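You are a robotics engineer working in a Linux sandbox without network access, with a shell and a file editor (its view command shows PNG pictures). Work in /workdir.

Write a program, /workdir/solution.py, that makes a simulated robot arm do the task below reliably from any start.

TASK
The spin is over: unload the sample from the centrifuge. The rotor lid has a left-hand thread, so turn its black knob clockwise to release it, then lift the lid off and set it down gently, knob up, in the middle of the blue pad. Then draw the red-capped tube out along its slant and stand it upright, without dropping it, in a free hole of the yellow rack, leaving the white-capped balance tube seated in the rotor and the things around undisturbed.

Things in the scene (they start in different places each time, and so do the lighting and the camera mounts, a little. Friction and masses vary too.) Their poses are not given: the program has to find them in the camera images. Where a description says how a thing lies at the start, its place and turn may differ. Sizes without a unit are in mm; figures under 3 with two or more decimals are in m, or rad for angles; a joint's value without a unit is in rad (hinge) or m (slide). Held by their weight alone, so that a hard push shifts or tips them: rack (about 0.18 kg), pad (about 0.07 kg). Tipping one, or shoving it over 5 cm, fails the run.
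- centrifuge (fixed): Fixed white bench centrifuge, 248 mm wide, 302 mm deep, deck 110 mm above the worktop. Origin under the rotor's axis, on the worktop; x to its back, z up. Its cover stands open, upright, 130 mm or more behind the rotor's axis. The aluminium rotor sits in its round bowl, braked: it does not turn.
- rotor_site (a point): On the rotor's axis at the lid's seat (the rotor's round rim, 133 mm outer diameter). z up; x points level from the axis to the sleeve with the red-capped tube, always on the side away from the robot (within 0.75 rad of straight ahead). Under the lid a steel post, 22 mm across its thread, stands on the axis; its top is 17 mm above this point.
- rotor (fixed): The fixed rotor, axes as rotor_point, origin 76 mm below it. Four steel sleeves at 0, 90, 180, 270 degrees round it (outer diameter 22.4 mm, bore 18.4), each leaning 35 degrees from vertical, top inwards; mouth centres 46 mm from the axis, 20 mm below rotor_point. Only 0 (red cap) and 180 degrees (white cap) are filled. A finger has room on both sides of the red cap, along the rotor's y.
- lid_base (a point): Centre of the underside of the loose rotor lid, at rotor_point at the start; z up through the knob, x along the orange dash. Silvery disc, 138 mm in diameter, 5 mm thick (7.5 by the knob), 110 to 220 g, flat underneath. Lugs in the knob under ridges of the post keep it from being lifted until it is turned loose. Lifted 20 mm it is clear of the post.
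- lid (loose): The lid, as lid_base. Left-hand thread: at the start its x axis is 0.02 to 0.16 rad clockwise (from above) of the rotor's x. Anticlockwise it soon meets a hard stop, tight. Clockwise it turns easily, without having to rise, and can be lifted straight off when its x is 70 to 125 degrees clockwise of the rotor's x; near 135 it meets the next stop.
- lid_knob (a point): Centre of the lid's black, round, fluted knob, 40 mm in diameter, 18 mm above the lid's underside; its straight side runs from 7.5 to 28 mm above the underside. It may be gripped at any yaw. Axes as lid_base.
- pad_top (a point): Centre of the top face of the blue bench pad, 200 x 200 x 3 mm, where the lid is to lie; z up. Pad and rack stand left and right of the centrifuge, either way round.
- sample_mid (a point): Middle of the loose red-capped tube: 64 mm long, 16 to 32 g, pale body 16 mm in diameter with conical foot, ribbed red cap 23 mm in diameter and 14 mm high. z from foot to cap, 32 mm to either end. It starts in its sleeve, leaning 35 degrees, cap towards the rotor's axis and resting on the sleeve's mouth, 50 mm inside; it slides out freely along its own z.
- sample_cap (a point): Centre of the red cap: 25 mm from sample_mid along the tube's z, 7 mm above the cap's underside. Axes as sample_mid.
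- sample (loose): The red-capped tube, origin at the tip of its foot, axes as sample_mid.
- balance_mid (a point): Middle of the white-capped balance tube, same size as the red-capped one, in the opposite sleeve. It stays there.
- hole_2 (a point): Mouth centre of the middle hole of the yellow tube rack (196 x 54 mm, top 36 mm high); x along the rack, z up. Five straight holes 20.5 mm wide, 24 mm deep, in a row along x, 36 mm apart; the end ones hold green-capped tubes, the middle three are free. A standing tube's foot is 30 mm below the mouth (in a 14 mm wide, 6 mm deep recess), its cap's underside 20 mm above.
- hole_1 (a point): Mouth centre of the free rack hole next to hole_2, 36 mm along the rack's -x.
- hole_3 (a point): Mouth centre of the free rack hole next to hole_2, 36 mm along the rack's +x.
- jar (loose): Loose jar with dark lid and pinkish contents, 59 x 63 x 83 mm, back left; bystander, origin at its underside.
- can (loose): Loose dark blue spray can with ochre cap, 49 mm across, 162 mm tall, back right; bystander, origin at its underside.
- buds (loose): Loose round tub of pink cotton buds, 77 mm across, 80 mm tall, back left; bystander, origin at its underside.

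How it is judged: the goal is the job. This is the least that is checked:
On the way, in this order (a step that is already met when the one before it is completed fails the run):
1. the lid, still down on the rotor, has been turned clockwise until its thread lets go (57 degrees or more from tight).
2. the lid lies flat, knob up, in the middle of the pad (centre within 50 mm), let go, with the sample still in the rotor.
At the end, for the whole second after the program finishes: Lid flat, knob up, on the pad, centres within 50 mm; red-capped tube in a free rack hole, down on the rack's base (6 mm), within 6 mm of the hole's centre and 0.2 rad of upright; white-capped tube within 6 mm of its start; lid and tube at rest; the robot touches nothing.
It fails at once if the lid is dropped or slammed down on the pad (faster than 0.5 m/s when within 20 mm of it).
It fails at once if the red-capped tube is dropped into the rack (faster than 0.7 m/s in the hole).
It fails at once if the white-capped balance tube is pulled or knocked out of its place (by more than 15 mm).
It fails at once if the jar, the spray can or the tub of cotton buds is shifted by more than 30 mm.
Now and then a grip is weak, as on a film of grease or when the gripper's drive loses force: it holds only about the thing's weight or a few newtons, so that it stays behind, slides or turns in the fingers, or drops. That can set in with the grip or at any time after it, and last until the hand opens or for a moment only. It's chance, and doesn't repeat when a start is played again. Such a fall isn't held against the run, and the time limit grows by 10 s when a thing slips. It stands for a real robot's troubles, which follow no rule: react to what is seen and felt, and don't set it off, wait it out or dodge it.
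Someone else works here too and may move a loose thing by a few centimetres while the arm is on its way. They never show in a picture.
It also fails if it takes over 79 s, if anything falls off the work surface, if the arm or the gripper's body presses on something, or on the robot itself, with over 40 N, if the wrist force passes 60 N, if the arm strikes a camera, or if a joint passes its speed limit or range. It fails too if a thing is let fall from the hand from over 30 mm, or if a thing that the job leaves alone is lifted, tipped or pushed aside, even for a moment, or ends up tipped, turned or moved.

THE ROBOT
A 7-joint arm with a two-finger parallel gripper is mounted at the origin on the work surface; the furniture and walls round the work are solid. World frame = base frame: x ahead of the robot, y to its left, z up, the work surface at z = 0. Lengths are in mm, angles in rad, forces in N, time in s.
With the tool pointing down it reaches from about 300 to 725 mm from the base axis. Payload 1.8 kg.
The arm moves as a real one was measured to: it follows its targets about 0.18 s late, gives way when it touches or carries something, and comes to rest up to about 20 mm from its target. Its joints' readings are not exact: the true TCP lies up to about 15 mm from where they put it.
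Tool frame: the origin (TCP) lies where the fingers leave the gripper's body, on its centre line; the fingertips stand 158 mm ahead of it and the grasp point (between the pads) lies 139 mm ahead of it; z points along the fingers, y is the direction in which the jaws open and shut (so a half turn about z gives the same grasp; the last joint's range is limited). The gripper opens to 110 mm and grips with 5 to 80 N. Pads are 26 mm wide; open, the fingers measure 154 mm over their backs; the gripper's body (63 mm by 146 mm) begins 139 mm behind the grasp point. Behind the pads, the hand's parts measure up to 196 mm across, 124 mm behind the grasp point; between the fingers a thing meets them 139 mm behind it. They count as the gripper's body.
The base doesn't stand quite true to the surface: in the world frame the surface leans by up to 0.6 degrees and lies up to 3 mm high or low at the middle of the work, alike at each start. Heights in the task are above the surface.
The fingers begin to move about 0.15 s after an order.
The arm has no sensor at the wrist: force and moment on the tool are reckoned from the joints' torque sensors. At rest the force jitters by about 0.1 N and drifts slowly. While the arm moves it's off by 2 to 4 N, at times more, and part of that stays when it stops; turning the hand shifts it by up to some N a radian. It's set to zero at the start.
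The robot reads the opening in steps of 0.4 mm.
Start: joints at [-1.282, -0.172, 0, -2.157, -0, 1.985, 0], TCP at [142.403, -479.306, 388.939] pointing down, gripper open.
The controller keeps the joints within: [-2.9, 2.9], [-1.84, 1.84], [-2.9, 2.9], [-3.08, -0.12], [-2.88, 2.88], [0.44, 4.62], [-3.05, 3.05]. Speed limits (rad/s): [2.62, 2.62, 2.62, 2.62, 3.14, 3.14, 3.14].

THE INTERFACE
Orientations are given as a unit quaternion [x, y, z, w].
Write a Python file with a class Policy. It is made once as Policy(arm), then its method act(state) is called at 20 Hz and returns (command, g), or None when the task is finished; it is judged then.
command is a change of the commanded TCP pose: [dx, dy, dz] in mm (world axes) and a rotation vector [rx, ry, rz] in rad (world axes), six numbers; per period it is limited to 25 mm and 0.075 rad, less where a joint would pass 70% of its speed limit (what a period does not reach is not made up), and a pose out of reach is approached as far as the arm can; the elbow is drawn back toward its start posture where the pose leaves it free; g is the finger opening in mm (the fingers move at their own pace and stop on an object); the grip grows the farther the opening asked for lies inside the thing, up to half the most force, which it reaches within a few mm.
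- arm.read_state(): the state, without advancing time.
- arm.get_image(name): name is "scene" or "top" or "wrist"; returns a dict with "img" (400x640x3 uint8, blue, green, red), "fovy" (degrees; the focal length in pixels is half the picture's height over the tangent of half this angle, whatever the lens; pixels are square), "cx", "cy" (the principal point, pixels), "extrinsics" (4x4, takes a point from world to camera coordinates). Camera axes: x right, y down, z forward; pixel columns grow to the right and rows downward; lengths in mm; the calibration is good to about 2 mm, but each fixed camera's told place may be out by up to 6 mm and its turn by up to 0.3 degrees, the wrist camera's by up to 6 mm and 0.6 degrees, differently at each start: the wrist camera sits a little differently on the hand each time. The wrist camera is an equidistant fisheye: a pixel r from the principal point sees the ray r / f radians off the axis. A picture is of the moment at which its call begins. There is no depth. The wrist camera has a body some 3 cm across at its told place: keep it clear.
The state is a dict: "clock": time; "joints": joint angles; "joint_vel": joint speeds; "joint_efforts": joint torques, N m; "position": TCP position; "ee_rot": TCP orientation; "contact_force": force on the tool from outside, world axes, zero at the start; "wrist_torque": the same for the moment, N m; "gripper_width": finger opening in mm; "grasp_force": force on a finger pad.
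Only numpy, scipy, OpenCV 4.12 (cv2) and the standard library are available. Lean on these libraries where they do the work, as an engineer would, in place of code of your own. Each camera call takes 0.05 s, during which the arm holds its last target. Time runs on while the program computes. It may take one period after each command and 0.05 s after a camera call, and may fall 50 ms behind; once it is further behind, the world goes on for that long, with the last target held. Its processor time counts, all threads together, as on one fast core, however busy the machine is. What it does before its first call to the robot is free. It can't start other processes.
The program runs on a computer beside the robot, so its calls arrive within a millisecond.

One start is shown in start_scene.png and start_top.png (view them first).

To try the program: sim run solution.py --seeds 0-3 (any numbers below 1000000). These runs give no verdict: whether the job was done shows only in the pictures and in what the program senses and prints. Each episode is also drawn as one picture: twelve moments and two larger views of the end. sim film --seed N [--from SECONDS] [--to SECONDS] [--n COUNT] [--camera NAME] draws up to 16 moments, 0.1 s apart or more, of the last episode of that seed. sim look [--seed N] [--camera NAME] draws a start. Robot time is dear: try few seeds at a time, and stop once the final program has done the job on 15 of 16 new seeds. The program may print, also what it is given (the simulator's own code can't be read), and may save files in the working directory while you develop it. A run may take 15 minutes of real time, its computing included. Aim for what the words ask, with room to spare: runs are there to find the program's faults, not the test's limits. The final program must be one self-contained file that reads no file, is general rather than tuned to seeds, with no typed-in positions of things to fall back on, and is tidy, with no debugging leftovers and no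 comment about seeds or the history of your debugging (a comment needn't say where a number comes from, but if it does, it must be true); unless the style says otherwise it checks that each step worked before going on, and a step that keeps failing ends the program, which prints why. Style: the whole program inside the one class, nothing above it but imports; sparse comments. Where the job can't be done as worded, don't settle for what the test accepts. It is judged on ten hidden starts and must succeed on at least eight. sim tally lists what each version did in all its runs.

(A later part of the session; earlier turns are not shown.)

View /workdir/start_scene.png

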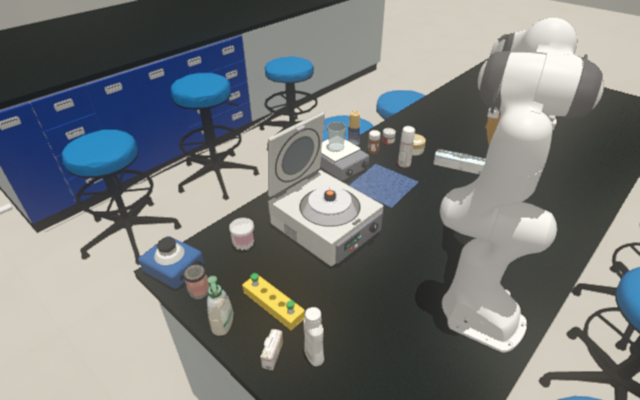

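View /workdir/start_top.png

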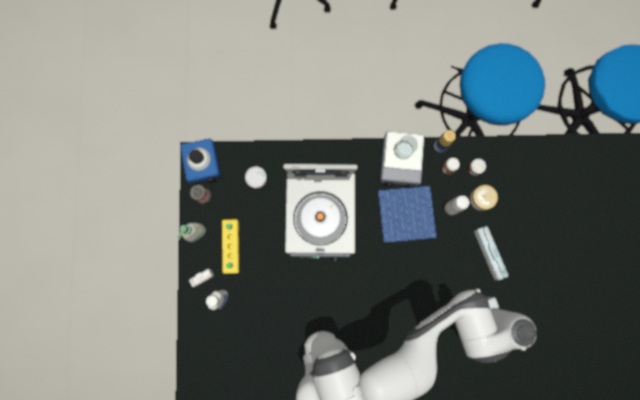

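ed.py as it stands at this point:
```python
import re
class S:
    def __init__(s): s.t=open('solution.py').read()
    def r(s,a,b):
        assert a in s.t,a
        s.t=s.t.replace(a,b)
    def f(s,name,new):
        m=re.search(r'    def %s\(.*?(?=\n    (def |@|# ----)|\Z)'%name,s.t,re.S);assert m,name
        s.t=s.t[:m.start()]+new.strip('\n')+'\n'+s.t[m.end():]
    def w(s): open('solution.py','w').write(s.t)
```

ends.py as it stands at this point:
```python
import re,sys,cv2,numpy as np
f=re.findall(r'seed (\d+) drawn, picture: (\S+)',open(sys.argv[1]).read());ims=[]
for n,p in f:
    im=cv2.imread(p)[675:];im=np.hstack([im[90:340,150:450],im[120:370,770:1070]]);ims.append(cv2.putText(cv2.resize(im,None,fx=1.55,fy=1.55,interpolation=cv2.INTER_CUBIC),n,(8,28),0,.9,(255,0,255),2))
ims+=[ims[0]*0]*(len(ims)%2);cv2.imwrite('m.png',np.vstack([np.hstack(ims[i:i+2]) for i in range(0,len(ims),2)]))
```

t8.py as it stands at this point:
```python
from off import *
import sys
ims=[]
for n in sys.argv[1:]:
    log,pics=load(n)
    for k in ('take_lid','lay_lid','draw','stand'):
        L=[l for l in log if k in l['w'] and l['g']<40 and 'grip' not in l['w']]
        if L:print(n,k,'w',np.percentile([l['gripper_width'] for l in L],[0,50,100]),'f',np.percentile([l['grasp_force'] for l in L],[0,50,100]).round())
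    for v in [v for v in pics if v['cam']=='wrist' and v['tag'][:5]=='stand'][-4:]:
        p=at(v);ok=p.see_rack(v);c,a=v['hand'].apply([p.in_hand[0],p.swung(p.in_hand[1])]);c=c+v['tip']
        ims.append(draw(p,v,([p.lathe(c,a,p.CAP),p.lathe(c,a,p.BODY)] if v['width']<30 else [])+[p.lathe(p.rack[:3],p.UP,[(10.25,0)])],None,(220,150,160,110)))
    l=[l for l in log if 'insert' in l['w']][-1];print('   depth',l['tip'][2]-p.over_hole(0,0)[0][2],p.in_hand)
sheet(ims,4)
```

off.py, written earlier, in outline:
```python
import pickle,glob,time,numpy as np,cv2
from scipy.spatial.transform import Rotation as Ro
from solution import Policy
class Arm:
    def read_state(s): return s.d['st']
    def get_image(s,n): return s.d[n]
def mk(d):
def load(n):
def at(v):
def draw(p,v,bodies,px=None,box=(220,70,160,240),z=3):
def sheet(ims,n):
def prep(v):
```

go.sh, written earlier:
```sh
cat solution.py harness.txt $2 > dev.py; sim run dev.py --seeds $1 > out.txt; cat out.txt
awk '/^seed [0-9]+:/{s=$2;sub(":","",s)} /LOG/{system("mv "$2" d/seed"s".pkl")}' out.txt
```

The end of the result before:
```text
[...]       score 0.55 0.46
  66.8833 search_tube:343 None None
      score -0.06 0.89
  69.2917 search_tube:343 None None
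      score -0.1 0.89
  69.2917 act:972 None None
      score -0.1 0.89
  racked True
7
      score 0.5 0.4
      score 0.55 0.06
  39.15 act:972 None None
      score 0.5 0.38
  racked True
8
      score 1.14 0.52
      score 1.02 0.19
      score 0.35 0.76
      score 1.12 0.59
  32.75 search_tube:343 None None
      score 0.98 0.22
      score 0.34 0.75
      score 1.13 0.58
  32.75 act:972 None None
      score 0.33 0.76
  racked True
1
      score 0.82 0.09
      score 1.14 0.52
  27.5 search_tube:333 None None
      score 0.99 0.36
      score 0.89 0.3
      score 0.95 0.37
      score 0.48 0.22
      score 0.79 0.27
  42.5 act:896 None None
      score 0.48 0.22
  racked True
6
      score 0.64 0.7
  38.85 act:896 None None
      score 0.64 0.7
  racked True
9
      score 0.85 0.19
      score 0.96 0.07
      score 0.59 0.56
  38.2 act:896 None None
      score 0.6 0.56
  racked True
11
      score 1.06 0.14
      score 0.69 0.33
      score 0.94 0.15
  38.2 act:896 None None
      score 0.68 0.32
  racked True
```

```bash
cd /workdir; python3 - <<'E'
from ed import *
s=S()
s.r("(None, None), 0.82","(None, None), 0.0")
s.r("""            if share > 0.6 and score > best_score:
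                best, best_score = (cap, heading), score""","""            if share > 0.65 and score > 0.82 and score * share > best_score:
                best, best_score = (cap, heading), score * share""")
s.w()
E
awk 'length>120' solution.py; sim run solution.py --seeds 106,200-207 | tee o1.txt | grep -v drawn; python3 ends.py o1.txt
```

View /workdir/m.png

```text
seed 106: ran (40.4 s, 0.05 s of it while the program computed)
  peaks (forces smoothed over 0.04 s; joint_speed as a share of its limit): {'wrist_N': 6.28, 'joint_speed': 0.58}
  printed:
    39.0 s: the lid is on the pad and the tube is in the rack.
seed 200: ran (44.61 s, 0.06 s of it while the program computed)
  peaks (forces smoothed over 0.04 s; joint_speed as a share of its limit): {'wrist_N': 5.14, 'joint_speed': 0.67}
  printed:
    43.2 s: the lid is on the pad and the tube is in the rack.
seed 201: ran (39.57 s, 0.07 s of it while the program computed)
  peaks (forces smoothed over 0.04 s; joint_speed as a share of its limit): {'wrist_N': 6.98, 'joint_speed': 0.56}
  printed:
    38.1 s: the lid is on the pad and the tube is in the rack.
seed 202: ran (40.05 s, 0.05 s of it while the program computed)
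  peaks (forces smoothed over 0.04 s; joint_speed as a share of its limit): {'wrist_N': 6.3, 'joint_speed': 0.55}
  printed:
    38.6 s: the lid is on the pad and the tube is in the rack.
seed 203: ran (44.56 s, 0.06 s of it while the program computed)
  peaks (forces smoothed over 0.04 s; joint_speed as a share of its limit): {'wrist_N': 8.02, 'joint_speed': 0.58}; upsets: ['pad was moved 23 mm at 12.9 s']
  printed:
    27.6 s: the tube did not come out with the hand.
    43.1 s: the lid is on the pad and the tube is in the rack.
seed 204: ran (43.85 s, 0.05 s of it while the program computed)
  peaks (forces smoothed over 0.04 s; joint_speed as a share of its limit): {'wrist_N': 5.94, 'joint_speed': 0.72}
  printed:
    42.5 s: the lid is on the pad and the tube is in the rack.
seed 205: ran (38.91 s, 0.06 s of it while the program computed)
  peaks (forces smoothed over 0.04 s; joint_speed as a share of its limit): {'wrist_N': 6.5, 'joint_speed': 0.43}; upsets: ['pad was moved 21 mm at 11.7 s']
  printed:
    37.5 s: the lid is on the pad and the tube is in the rack.
seed 206: ran (51.43 s, 0.07 s of it while the program computed)
  peaks (forces smoothed over 0.04 s; joint_speed as a share of its limit): {'wrist_N': 6.52, 'joint_speed': 0.63}; upsets: ['pad was moved 22 mm at 12.3 s']
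  printed:
    34.1 s: the tube has turned in the fingers.
    42.2 s: the tube has turned in the fingers.
    50.0 s: the lid is on the pad and the tube is in the rack.
seed 207: ran (38.62 s, 0.07 s of it while the program computed)
  peaks (forces smoothed over 0.04 s; joint_speed as a share of its limit): {'wrist_N': 7.79, 'joint_speed': 0.43}; upsets: ['pad was moved 16 mm at 11.0 s']
  printed:
    37.2 s: the lid is on the pad and the tube is in the rack.
9 run
```

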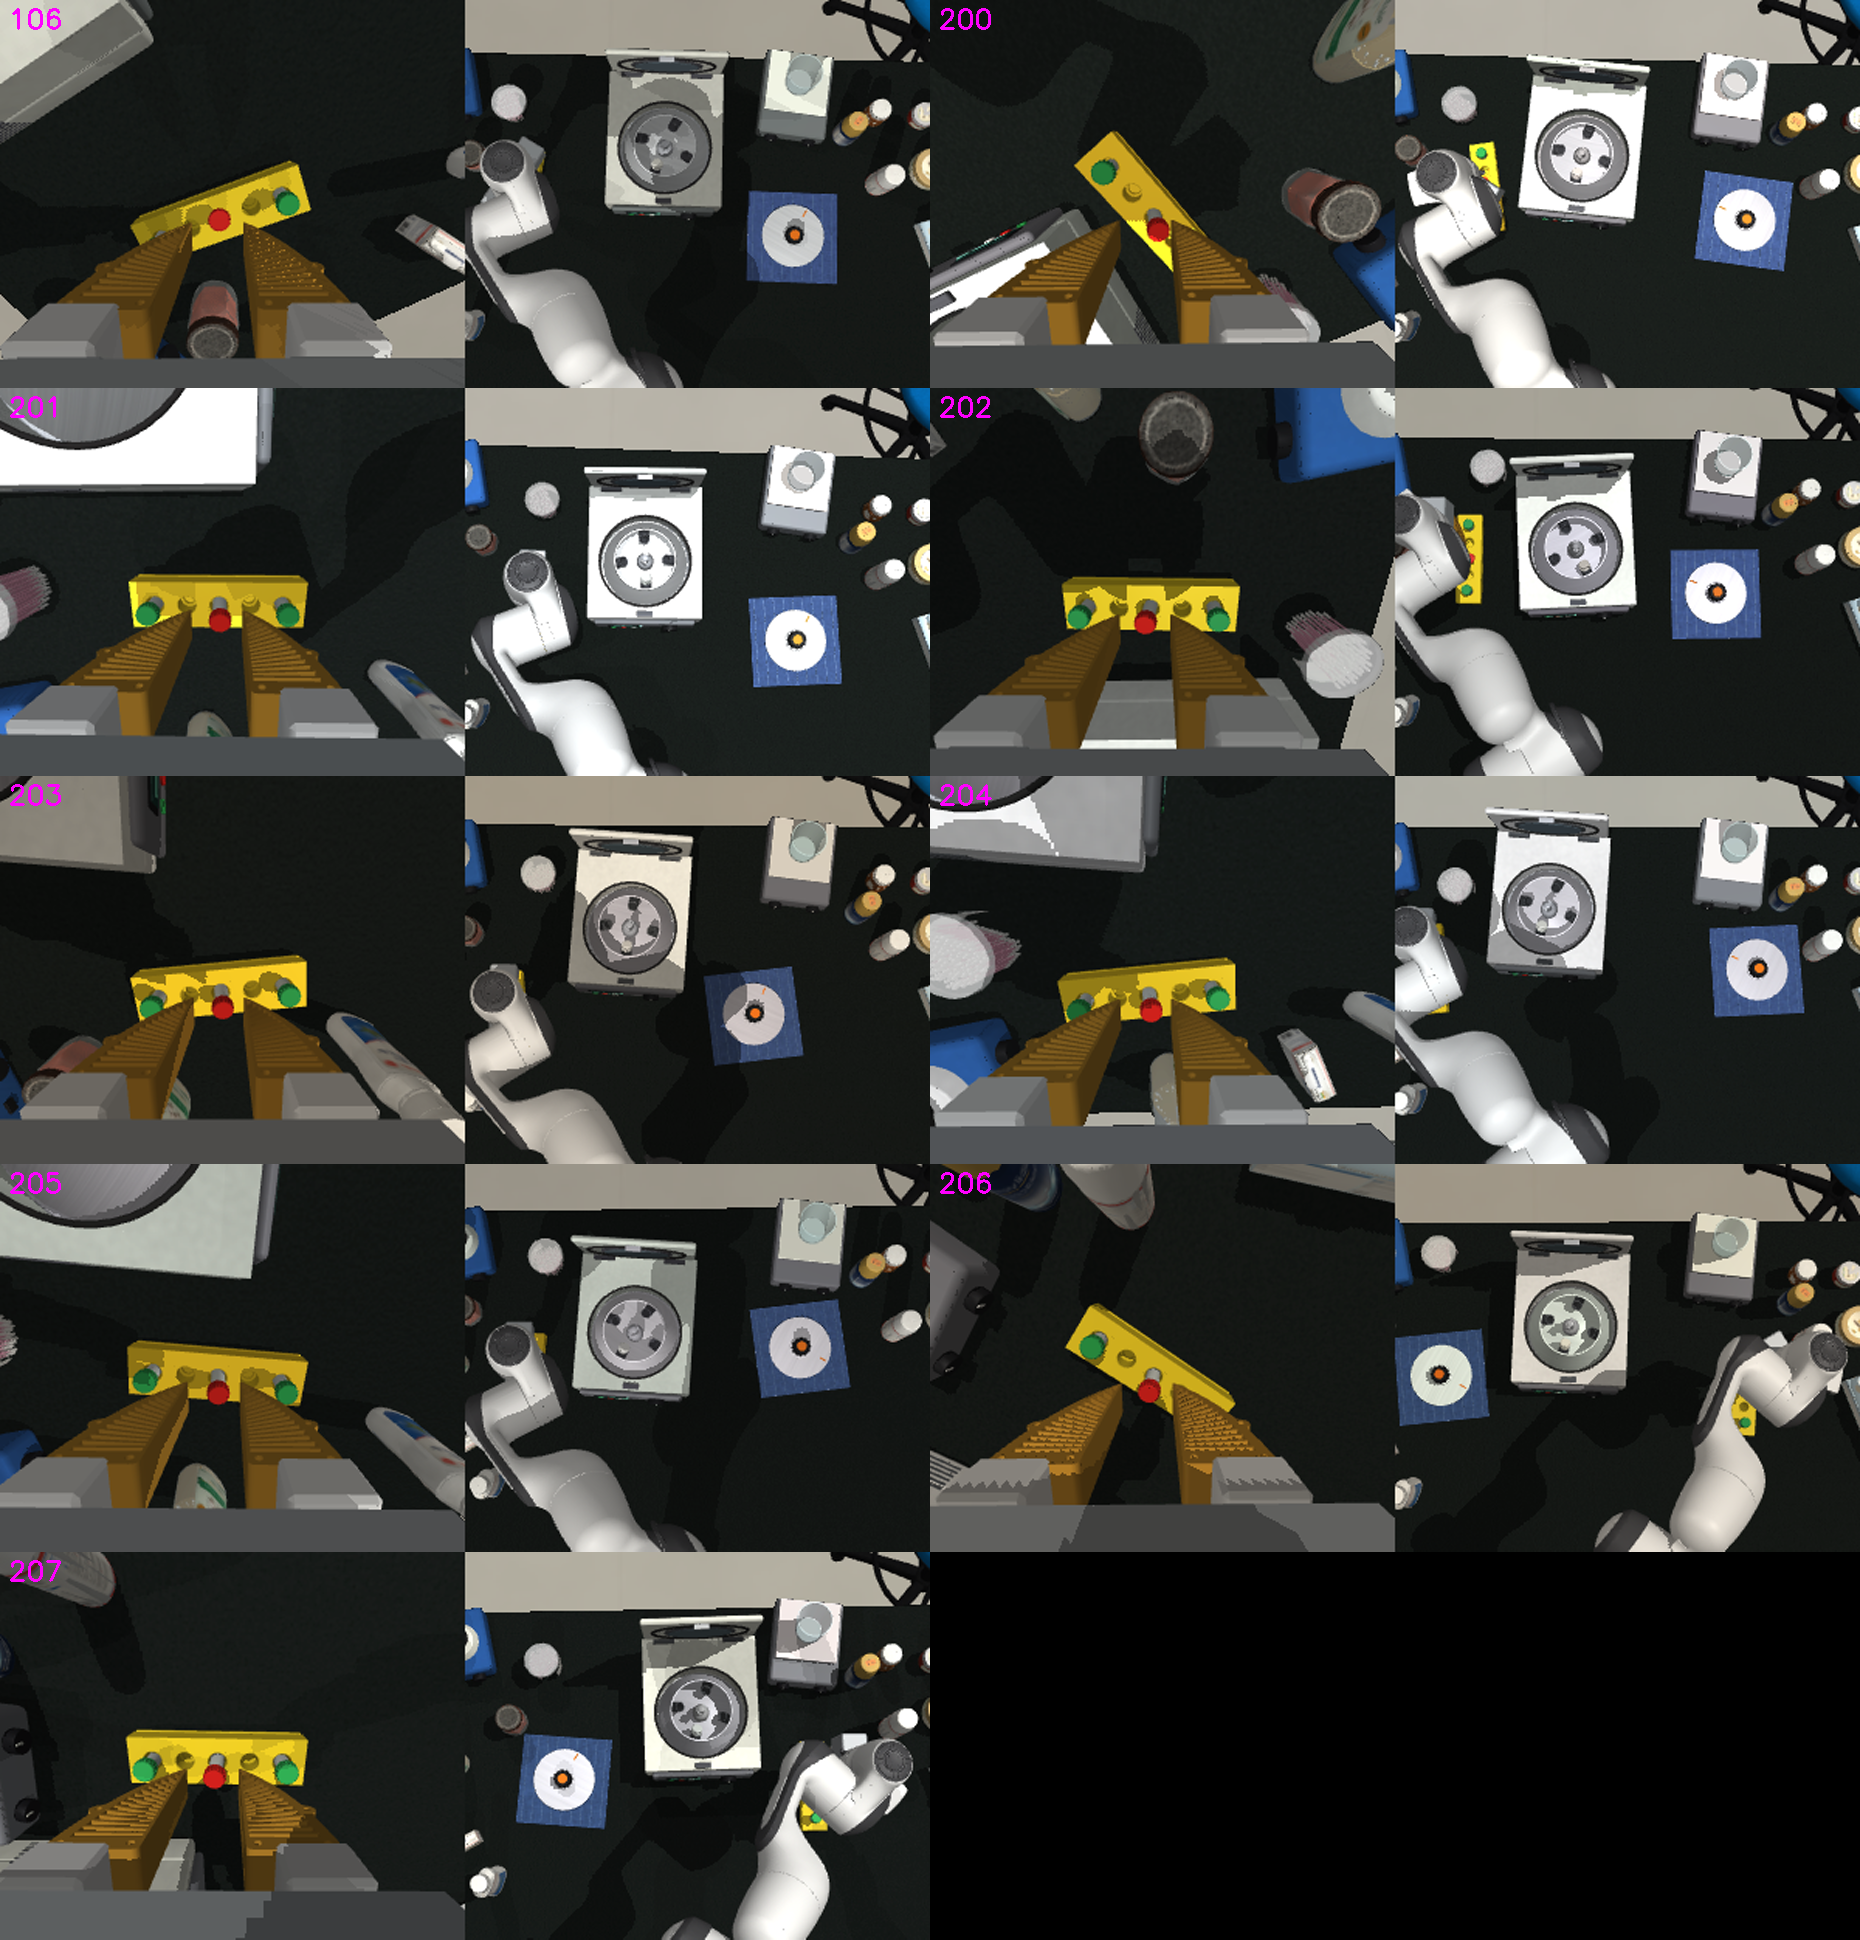

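```bash
cd /workdir; f=$(sim film --seed 206 --from 34.1 --to 42.2 --n 2 --camera wrist | grep -o '/workdir\S*png'); cp $f w.png; sh go.sh 206; python3 t8.py 206; cat > t13.py <<'E'
from off import *
log,pics=load(206);ims=[]
for v in pics:
    if v['tag'][:5]=='stand' and v['width']<30:
        p=at(v);p.see_held_tube(v);c,m=p.see_held_cap(v);e=p.paleness(v,m);u=np.int32(p.project(v,p.held_shape(v,*p.as_gripped,[(0,-42)]))[0]);print(v['t'],p.in_hand,v['img'][u[1],u[0]],np.percentile(v['value'][m>0],20))
        ims.append(draw(p,v,[p.held_shape(v,*p.in_hand,p.BODY)],None,(250,150,100,110)))
sheet(ims,5)
E
python3 t13.py
```

View /workdir/w.png

View /workdir/m.png

```text
seed 206: ran (51.53 s, 0.07 s of it while the program computed)
  peaks (forces smoothed over 0.04 s; joint_speed as a share of its limit): {'wrist_N': 6.52, 'joint_speed': 0.63}; upsets: ['pad was moved 22 mm at 12.3 s']
  printed:
    34.1 s: the tube has turned in the fingers.
    42.2 s: the tube has turned in the fingers.
    50.0 s: the lid is on the pad and the tube is in the rack.
    LOG d/r_7396.pkl seat [577.2  41.3 134.1] pad [485.8 335.3   2.9   1.7] rack [ 433.7 -351.1   30.6    3. ] mount [ 2.   1.1 -0.8]
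seed 206 drawn, picture: /workdir/pics/film_48_206.png
1 run
206 take_lid w [35.15 35.15 35.15] f [40. 40. 40.]
206 lay_lid w [35.15 35.15 35.15] f [40. 40. 40.]
206 draw w [17.39 17.39 17.39] f [40. 40. 40.]
206 stand w [17.39 17.39 17.39] f [40. 40. 40.]
   depth -28.401561887233 (array([-4.51, -0.01, -3.77]), np.float64(-0.07835164072866142))
32.55 (array([-4.68,  0.  , -3.75]), np.float64(-0.06803321163805655)) [164 192 204] 254.0
34.1 (array([-4.59,  0.  , -3.8 ]), np.float64(0.3472252760708186)) [159 187 199] 255.0
41.0 (array([-3.59,  0.  , -3.6 ]), np.float64(-0.07835164072866142)) [210 224 224] 217.0
42.2 (array([-3.55,  0.  , -3.57]), np.float64(-0.07835164072866142)) [210 223 225] 218.8
44.3 (array([-4.5 ,  0.  , -3.64]), np.float64(-0.08846856598078642)) [176 196 200] 168.0
45.5 (array([-4.48, -0.  , -3.72]), np.float64(-0.06803321163805655)) [176 195 203] 169.0
46.25 (array([-4.51, -0.01, -3.77]), np.float64(-0.07835164072866142)) [175 194 203] 170.0
```

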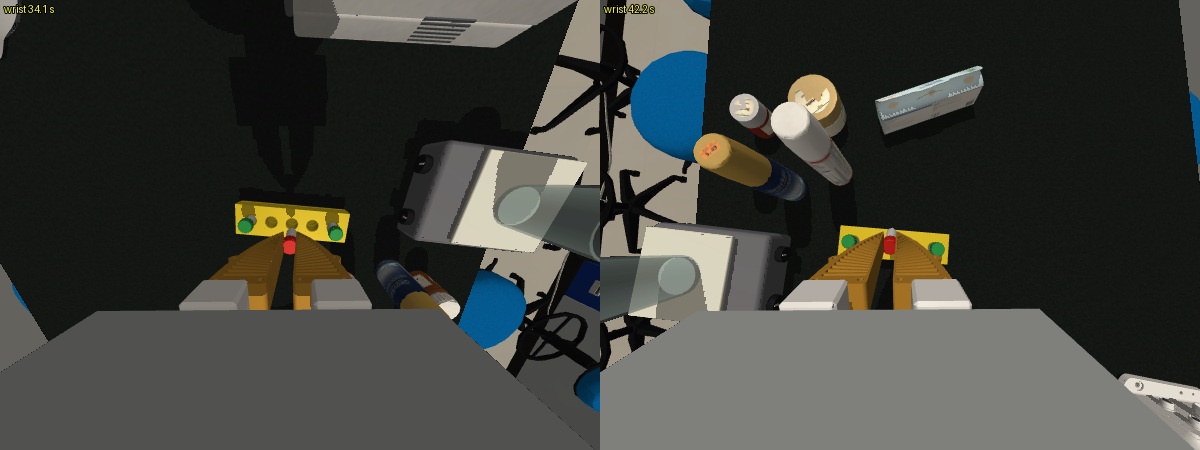

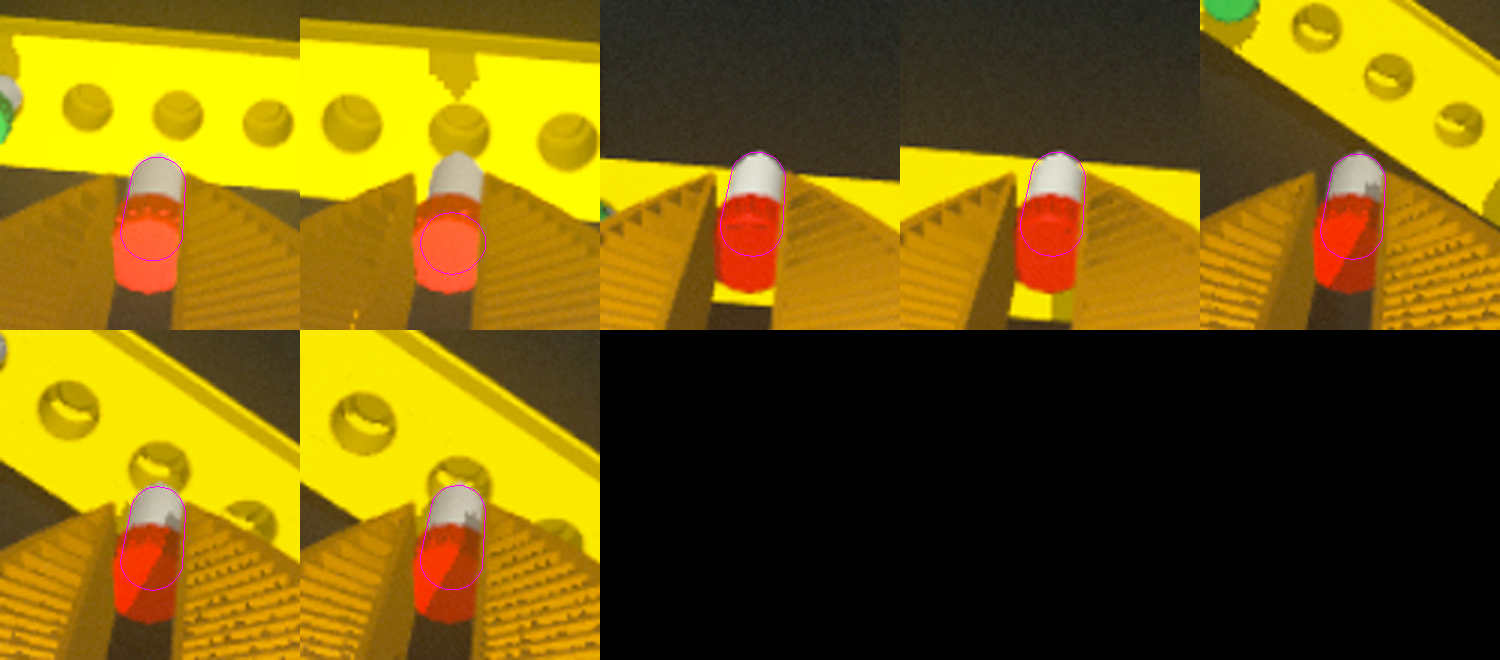

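```bash
cd /workdir; python3 - <<'E'
from ed import *
s=S()
s.r("""        evidence, gripped = self.paleness(view, mask), self.as_gripped[1]
""","""        mask |= self.silhouette(view, self.held_shape(view, cap, self.in_hand[1], self.CAP)) & ~view["hidden"]
        evidence, gripped = self.paleness(view, mask), self.as_gripped[1]
""")
s.w()
E
python3 t13.py; OMP_NUM_THREADS=1 python3 t12.py 206 0 1 2 5 6 7 9 10 11 | grep -e foot -e plain; awk 'length>120' solution.py;  sim run solution.py --seeds 300-307 | tee o1.txt | grep -v drawn; python3 ends.py o1.txt
```

View /workdir/m.png

```text
32.55 (array([-4.68,  0.  , -3.75]), np.float64(-0.06803321163805655)) [164 192 204] 254.0
34.1 (array([-4.59,  0.  , -3.8 ]), np.float64(-0.07835164072866142)) [159 187 199] 255.0
41.0 (array([-3.59,  0.  , -3.6 ]), np.float64(-0.07835164072866142)) [210 224 224] 217.0
42.2 (array([-3.55,  0.  , -3.57]), np.float64(-0.07835164072866142)) [210 223 225] 218.8
44.3 (array([-4.5 ,  0.  , -3.64]), np.float64(-0.08846856598078642)) [176 196 200] 168.0
45.5 (array([-4.48, -0.  , -3.72]), np.float64(-0.06803321163805655)) [176 195 203] 169.0
46.25 (array([-4.51, -0.01, -3.77]), np.float64(-0.07835164072866142)) [175 194 203] 170.0
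Counter({'mark': 63, 'rack': 46, 'dash': 30, 'pad': 30, 'foot': 22, 'cap': 21, 'heldcap': 13, 'cal': 10, 'survey': 10, 'racked': 10})
('white', 'foot') 206:42.4 7:6.9 7:2.1 9:50.3 9:50.2
seed 300: ran (39.42 s, 0.07 s of it while the program computed)
  peaks (forces smoothed over 0.04 s; joint_speed as a share of its limit): {'wrist_N': 8.35, 'joint_speed': 0.54}; upsets: ['pad was moved 15 mm at 11.6 s']
  printed:
    38.0 s: the lid is on the pad and the tube is in the rack.
seed 301: ran (75.61 s, 0.16 s of it while the program computed)
  peaks (forces smoothed over 0.04 s; joint_speed as a share of its limit): {'wrist_N': 6.93, 'joint_speed': 0.62}; upsets: ['pad was moved 23 mm at 11.8 s']
  printed:
    39.2 s: the tube does not stand in the rack.
    49.4 s: the fallen tube is not where it was expected.
    59.0 s: the fallen tube is not where it was expected.
    68.7 s: the fallen tube is not where it was expected.
    Stopped: the tube could not be moved to the rack (the fallen tube is not where it was expected).
seed 302: ran (38.52 s, 0.07 s of it while the program computed)
  peaks (forces smoothed over 0.04 s; joint_speed as a share of its limit): {'wrist_N': 6.47, 'joint_speed': 0.43}; upsets: ['pad was moved 35 mm at 11.0 s']
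  printed:
    37.1 s: the lid is on the pad and the tube is in the rack.
seed 303: ran (40.61 s, 0.06 s of it while the program computed)
  peaks (forces smoothed over 0.04 s; joint_speed as a share of its limit): {'wrist_N': 7.91, 'joint_speed': 0.55}
  printed:
    39.2 s: the lid is on the pad and the tube is in the rack.
seed 304: ran (40.56 s, 0.06 s of it while the program computed)
  peaks (forces smoothed over 0.04 s; joint_speed as a share of its limit): {'wrist_N': 7.28, 'joint_speed': 0.43}
  printed:
    39.1 s: the lid is on the pad and the tube is in the rack.
seed 305: ran (35.85 s)
  peaks (forces smoothed over 0.04 s; joint_speed as a share of its limit): {'wrist_N': 7.98, 'joint_speed': 0.6}; upsets: ['pad was moved 32 mm at 1.4 s']
  printed:
    33.8 s: the tube has turned in the fingers.
    Stopped: there is no room for the hand to stand the tube up.
seed 306: ran (41.26 s, 0.06 s of it while the program computed)
  peaks (forces smoothed over 0.04 s; joint_speed as a share of its limit): {'wrist_N': 7.34, 'joint_speed': 0.6}; upsets: ['pad was moved 31 mm at 1.5 s']
  printed:
    39.9 s: the lid is on the pad and the tube is in the rack.
seed 307: ran (43.3 s, 0.05 s of it while the program computed)
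  peaks (forces smoothed over 0.04 s; joint_speed as a share of its limit): {'wrist_N': 6.12, 'joint_speed': 0.45}
  printed:
    10.3 s: the lid did not come up with the hand.
    41.9 s: the lid is on the pad and the tube is in the rack.
8 run
```

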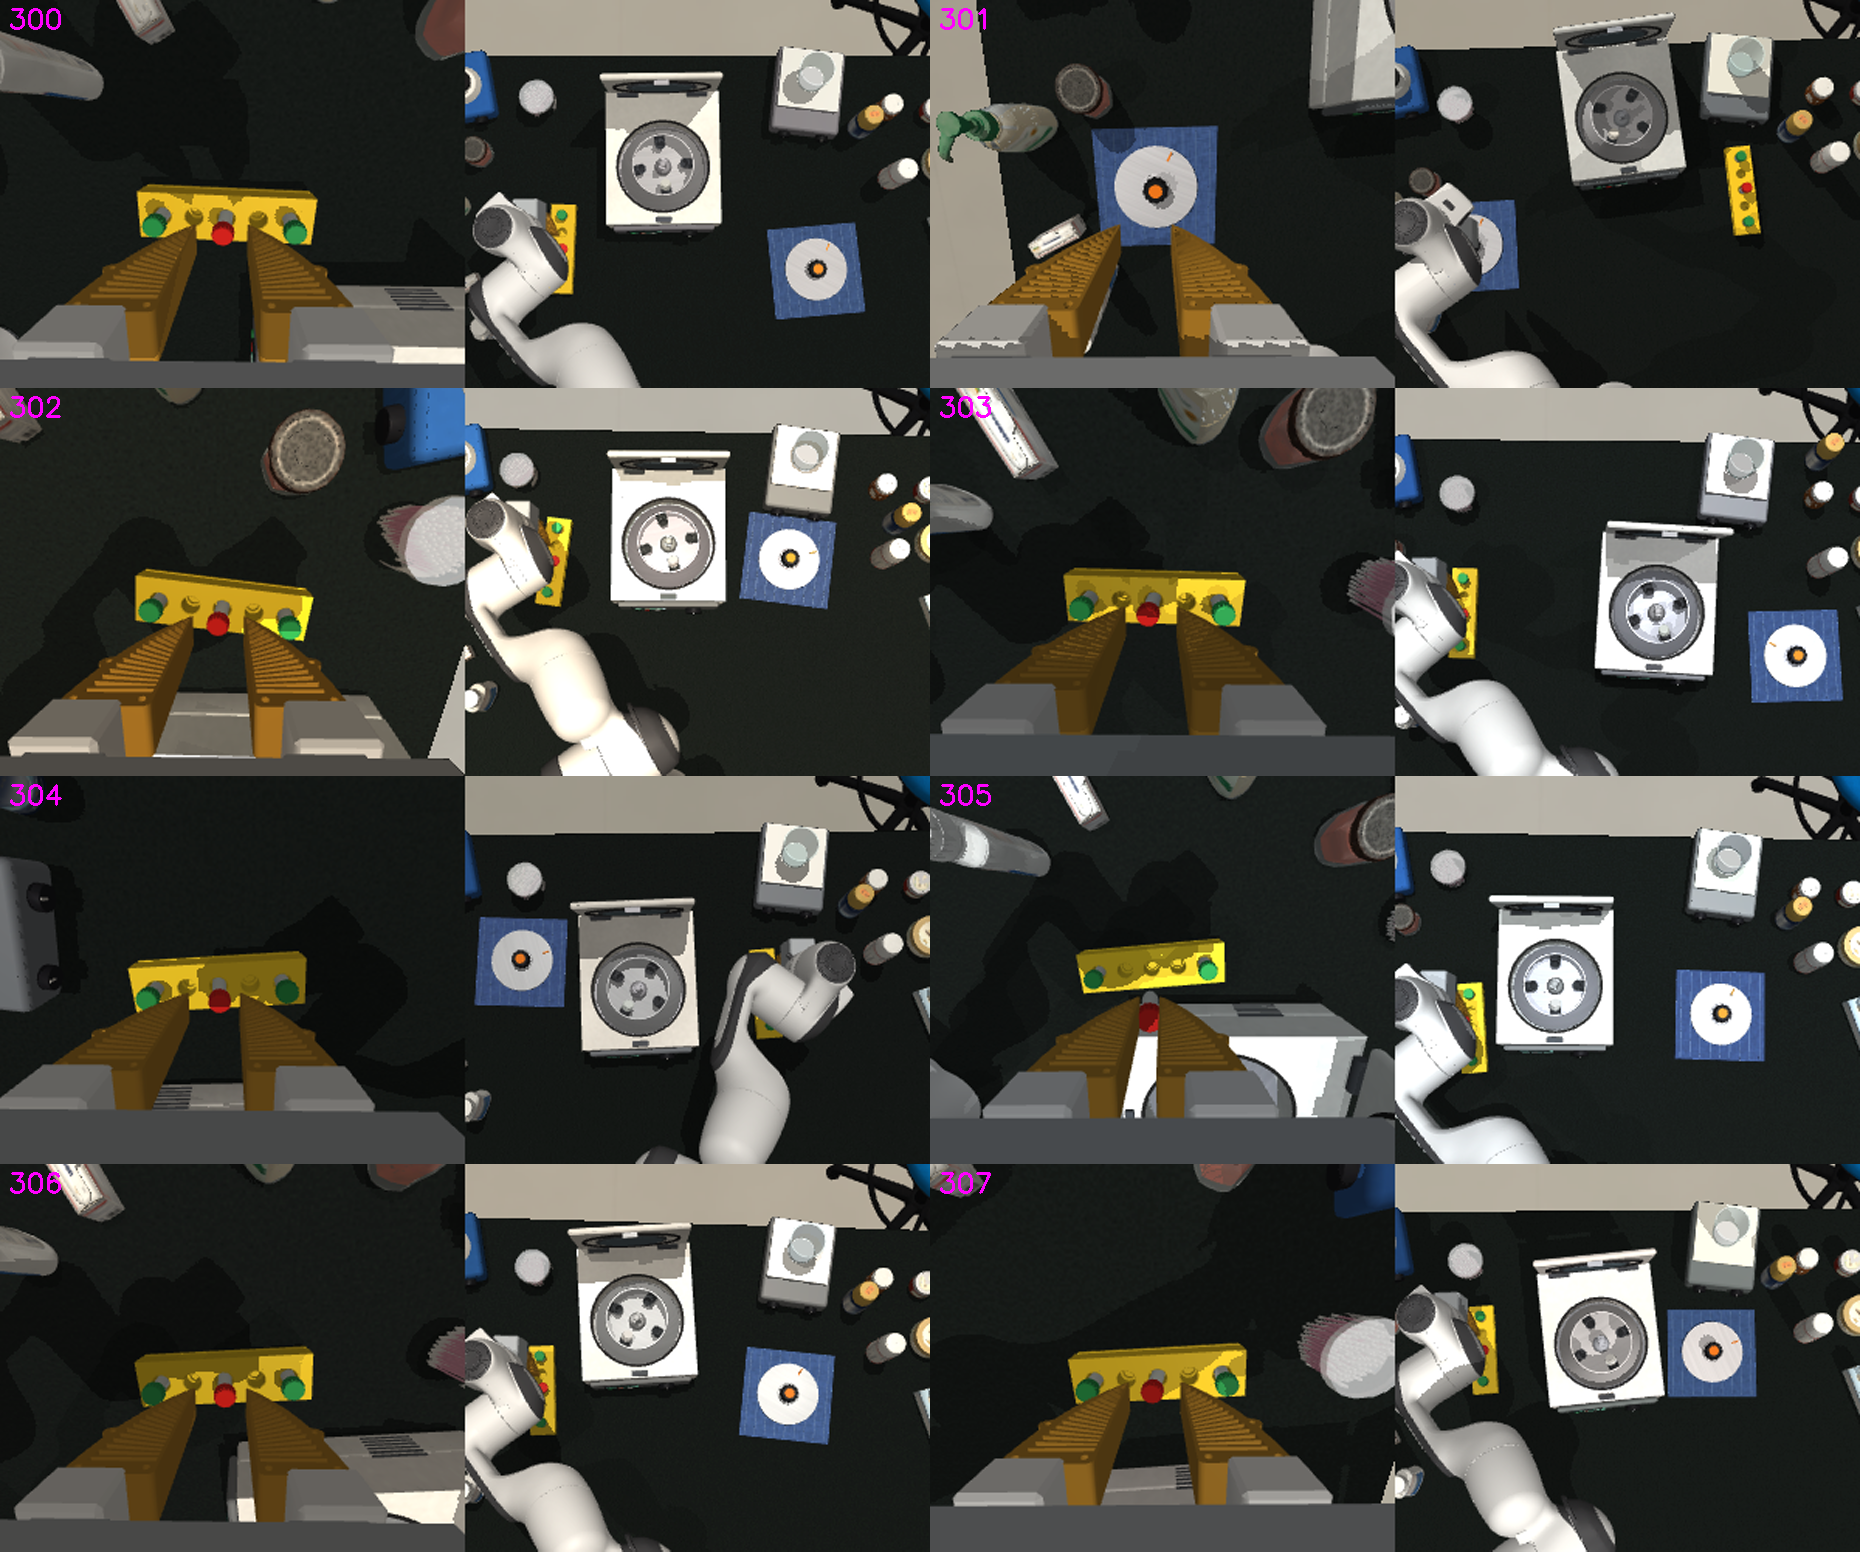

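```bash
cd /workdir; sh go.sh 301,305 stop.txt | grep -v peaks; cat > t13.py <<'E'
from off import *
ims=[]
for n in (301,305):
  log,pics=load(n)
  for v in pics:
    if v['tag'][:5] in('stand','searc') and v['cam']=='wrist':
        p=at(v)
        if v['width']<30:p.see_held_tube(v)
        else: u=np.int32(p.project(v,p.rack[:3]+[0,0,30])[0]);print('cap',v['img'][u[1],u[0]],v['colour'][u[1],u[0]],'rack',v['colour'][u[1]-22,u[0]+20],p.see_racked(v))
        print(v['t'],p.in_hand)
        ims.append(draw(p,v,[p.held_shape(v,*p.in_hand,p.BODY)] if v['width']<30 else [],None,(240,130,120,170)))
sheet(ims,5)
E
python3 t13.py
```

View /workdir/m.png

```text
seed 301: ran (46.5 s)
  printed:
    39.0 s: the tube does not stand in the rack.
    Stopped: the tube could not be moved to the rack (the tube does not stand in the rack).
    LOG d/r_51612.pkl seat [645.5 -37.7 134.3] pad [384.6 307.    1.3   1.6] rack [ 482.4 -314.1   31.3    0.1] mount [ 2.2 -3.5 -1.1]
seed 305: ran (35.95 s)
  printed:
    33.8 s: the tube has turned in the fingers.
    Stopped: the tube has turned in the fingers.
    LOG d/r_89757.pkl seat [477.2  73.6 133.7] pad [ 421.9 -300.9   -2.1    3.1] rack [393.8 254.5  35.3   0.1] mount [-0.2 -0.1 -1.4]
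seed 301 drawn, picture: /workdir/pics/film_58_301.png
seed 305 drawn, picture: /workdir/pics/film_58_305.png
2 run
33.0 (array([-4.35,  0.01, -4.1 ]), np.float64(-0.10035118536120405))
34.45 (array([-4.35,  0.01, -4.1 ]), np.float64(-0.10035118536120405))
35.3 (array([-4.35,  0.01, -4.1 ]), np.float64(-0.10035118536120405))
cap [  0  97 234] [ 12 255 234] rack [ 26 255 249] False
39.0 (array([-4.35,  0.01, -4.1 ]), np.float64(-0.10035118536120405))
cap [  0  99 234] [ 13 255 234] rack [ 26 255 250] False
39.65 (array([-4.35,  0.01, -4.1 ]), np.float64(-0.10035118536120405))
cap [  0 111 247] [ 13 255 247] rack [ 28 255 253] False
41.85 (array([-4.35,  0.01, -4.1 ]), np.float64(-0.10035118536120405))
32.25 (array([-4.38,  0.  , -3.03]), np.float64(0.9040352236467173))
33.75 (array([-4.54, -0.01, -2.99]), np.float64(0.9040352236467173))
```

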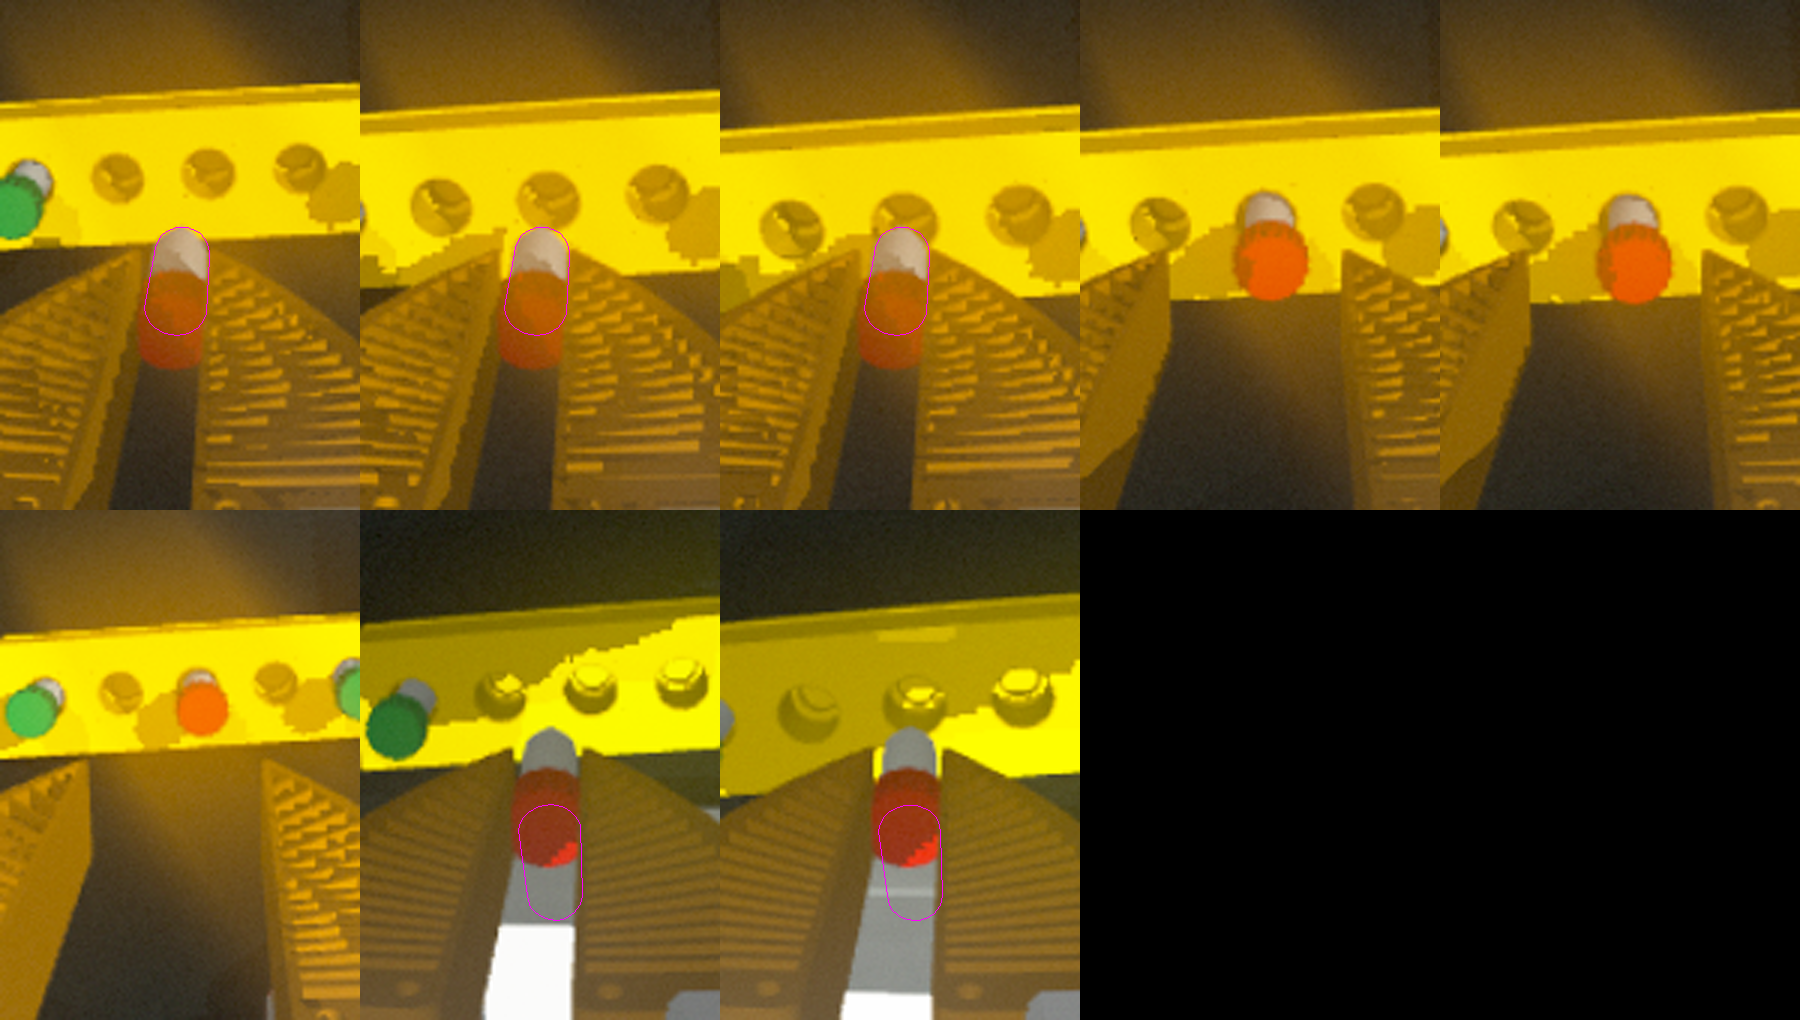

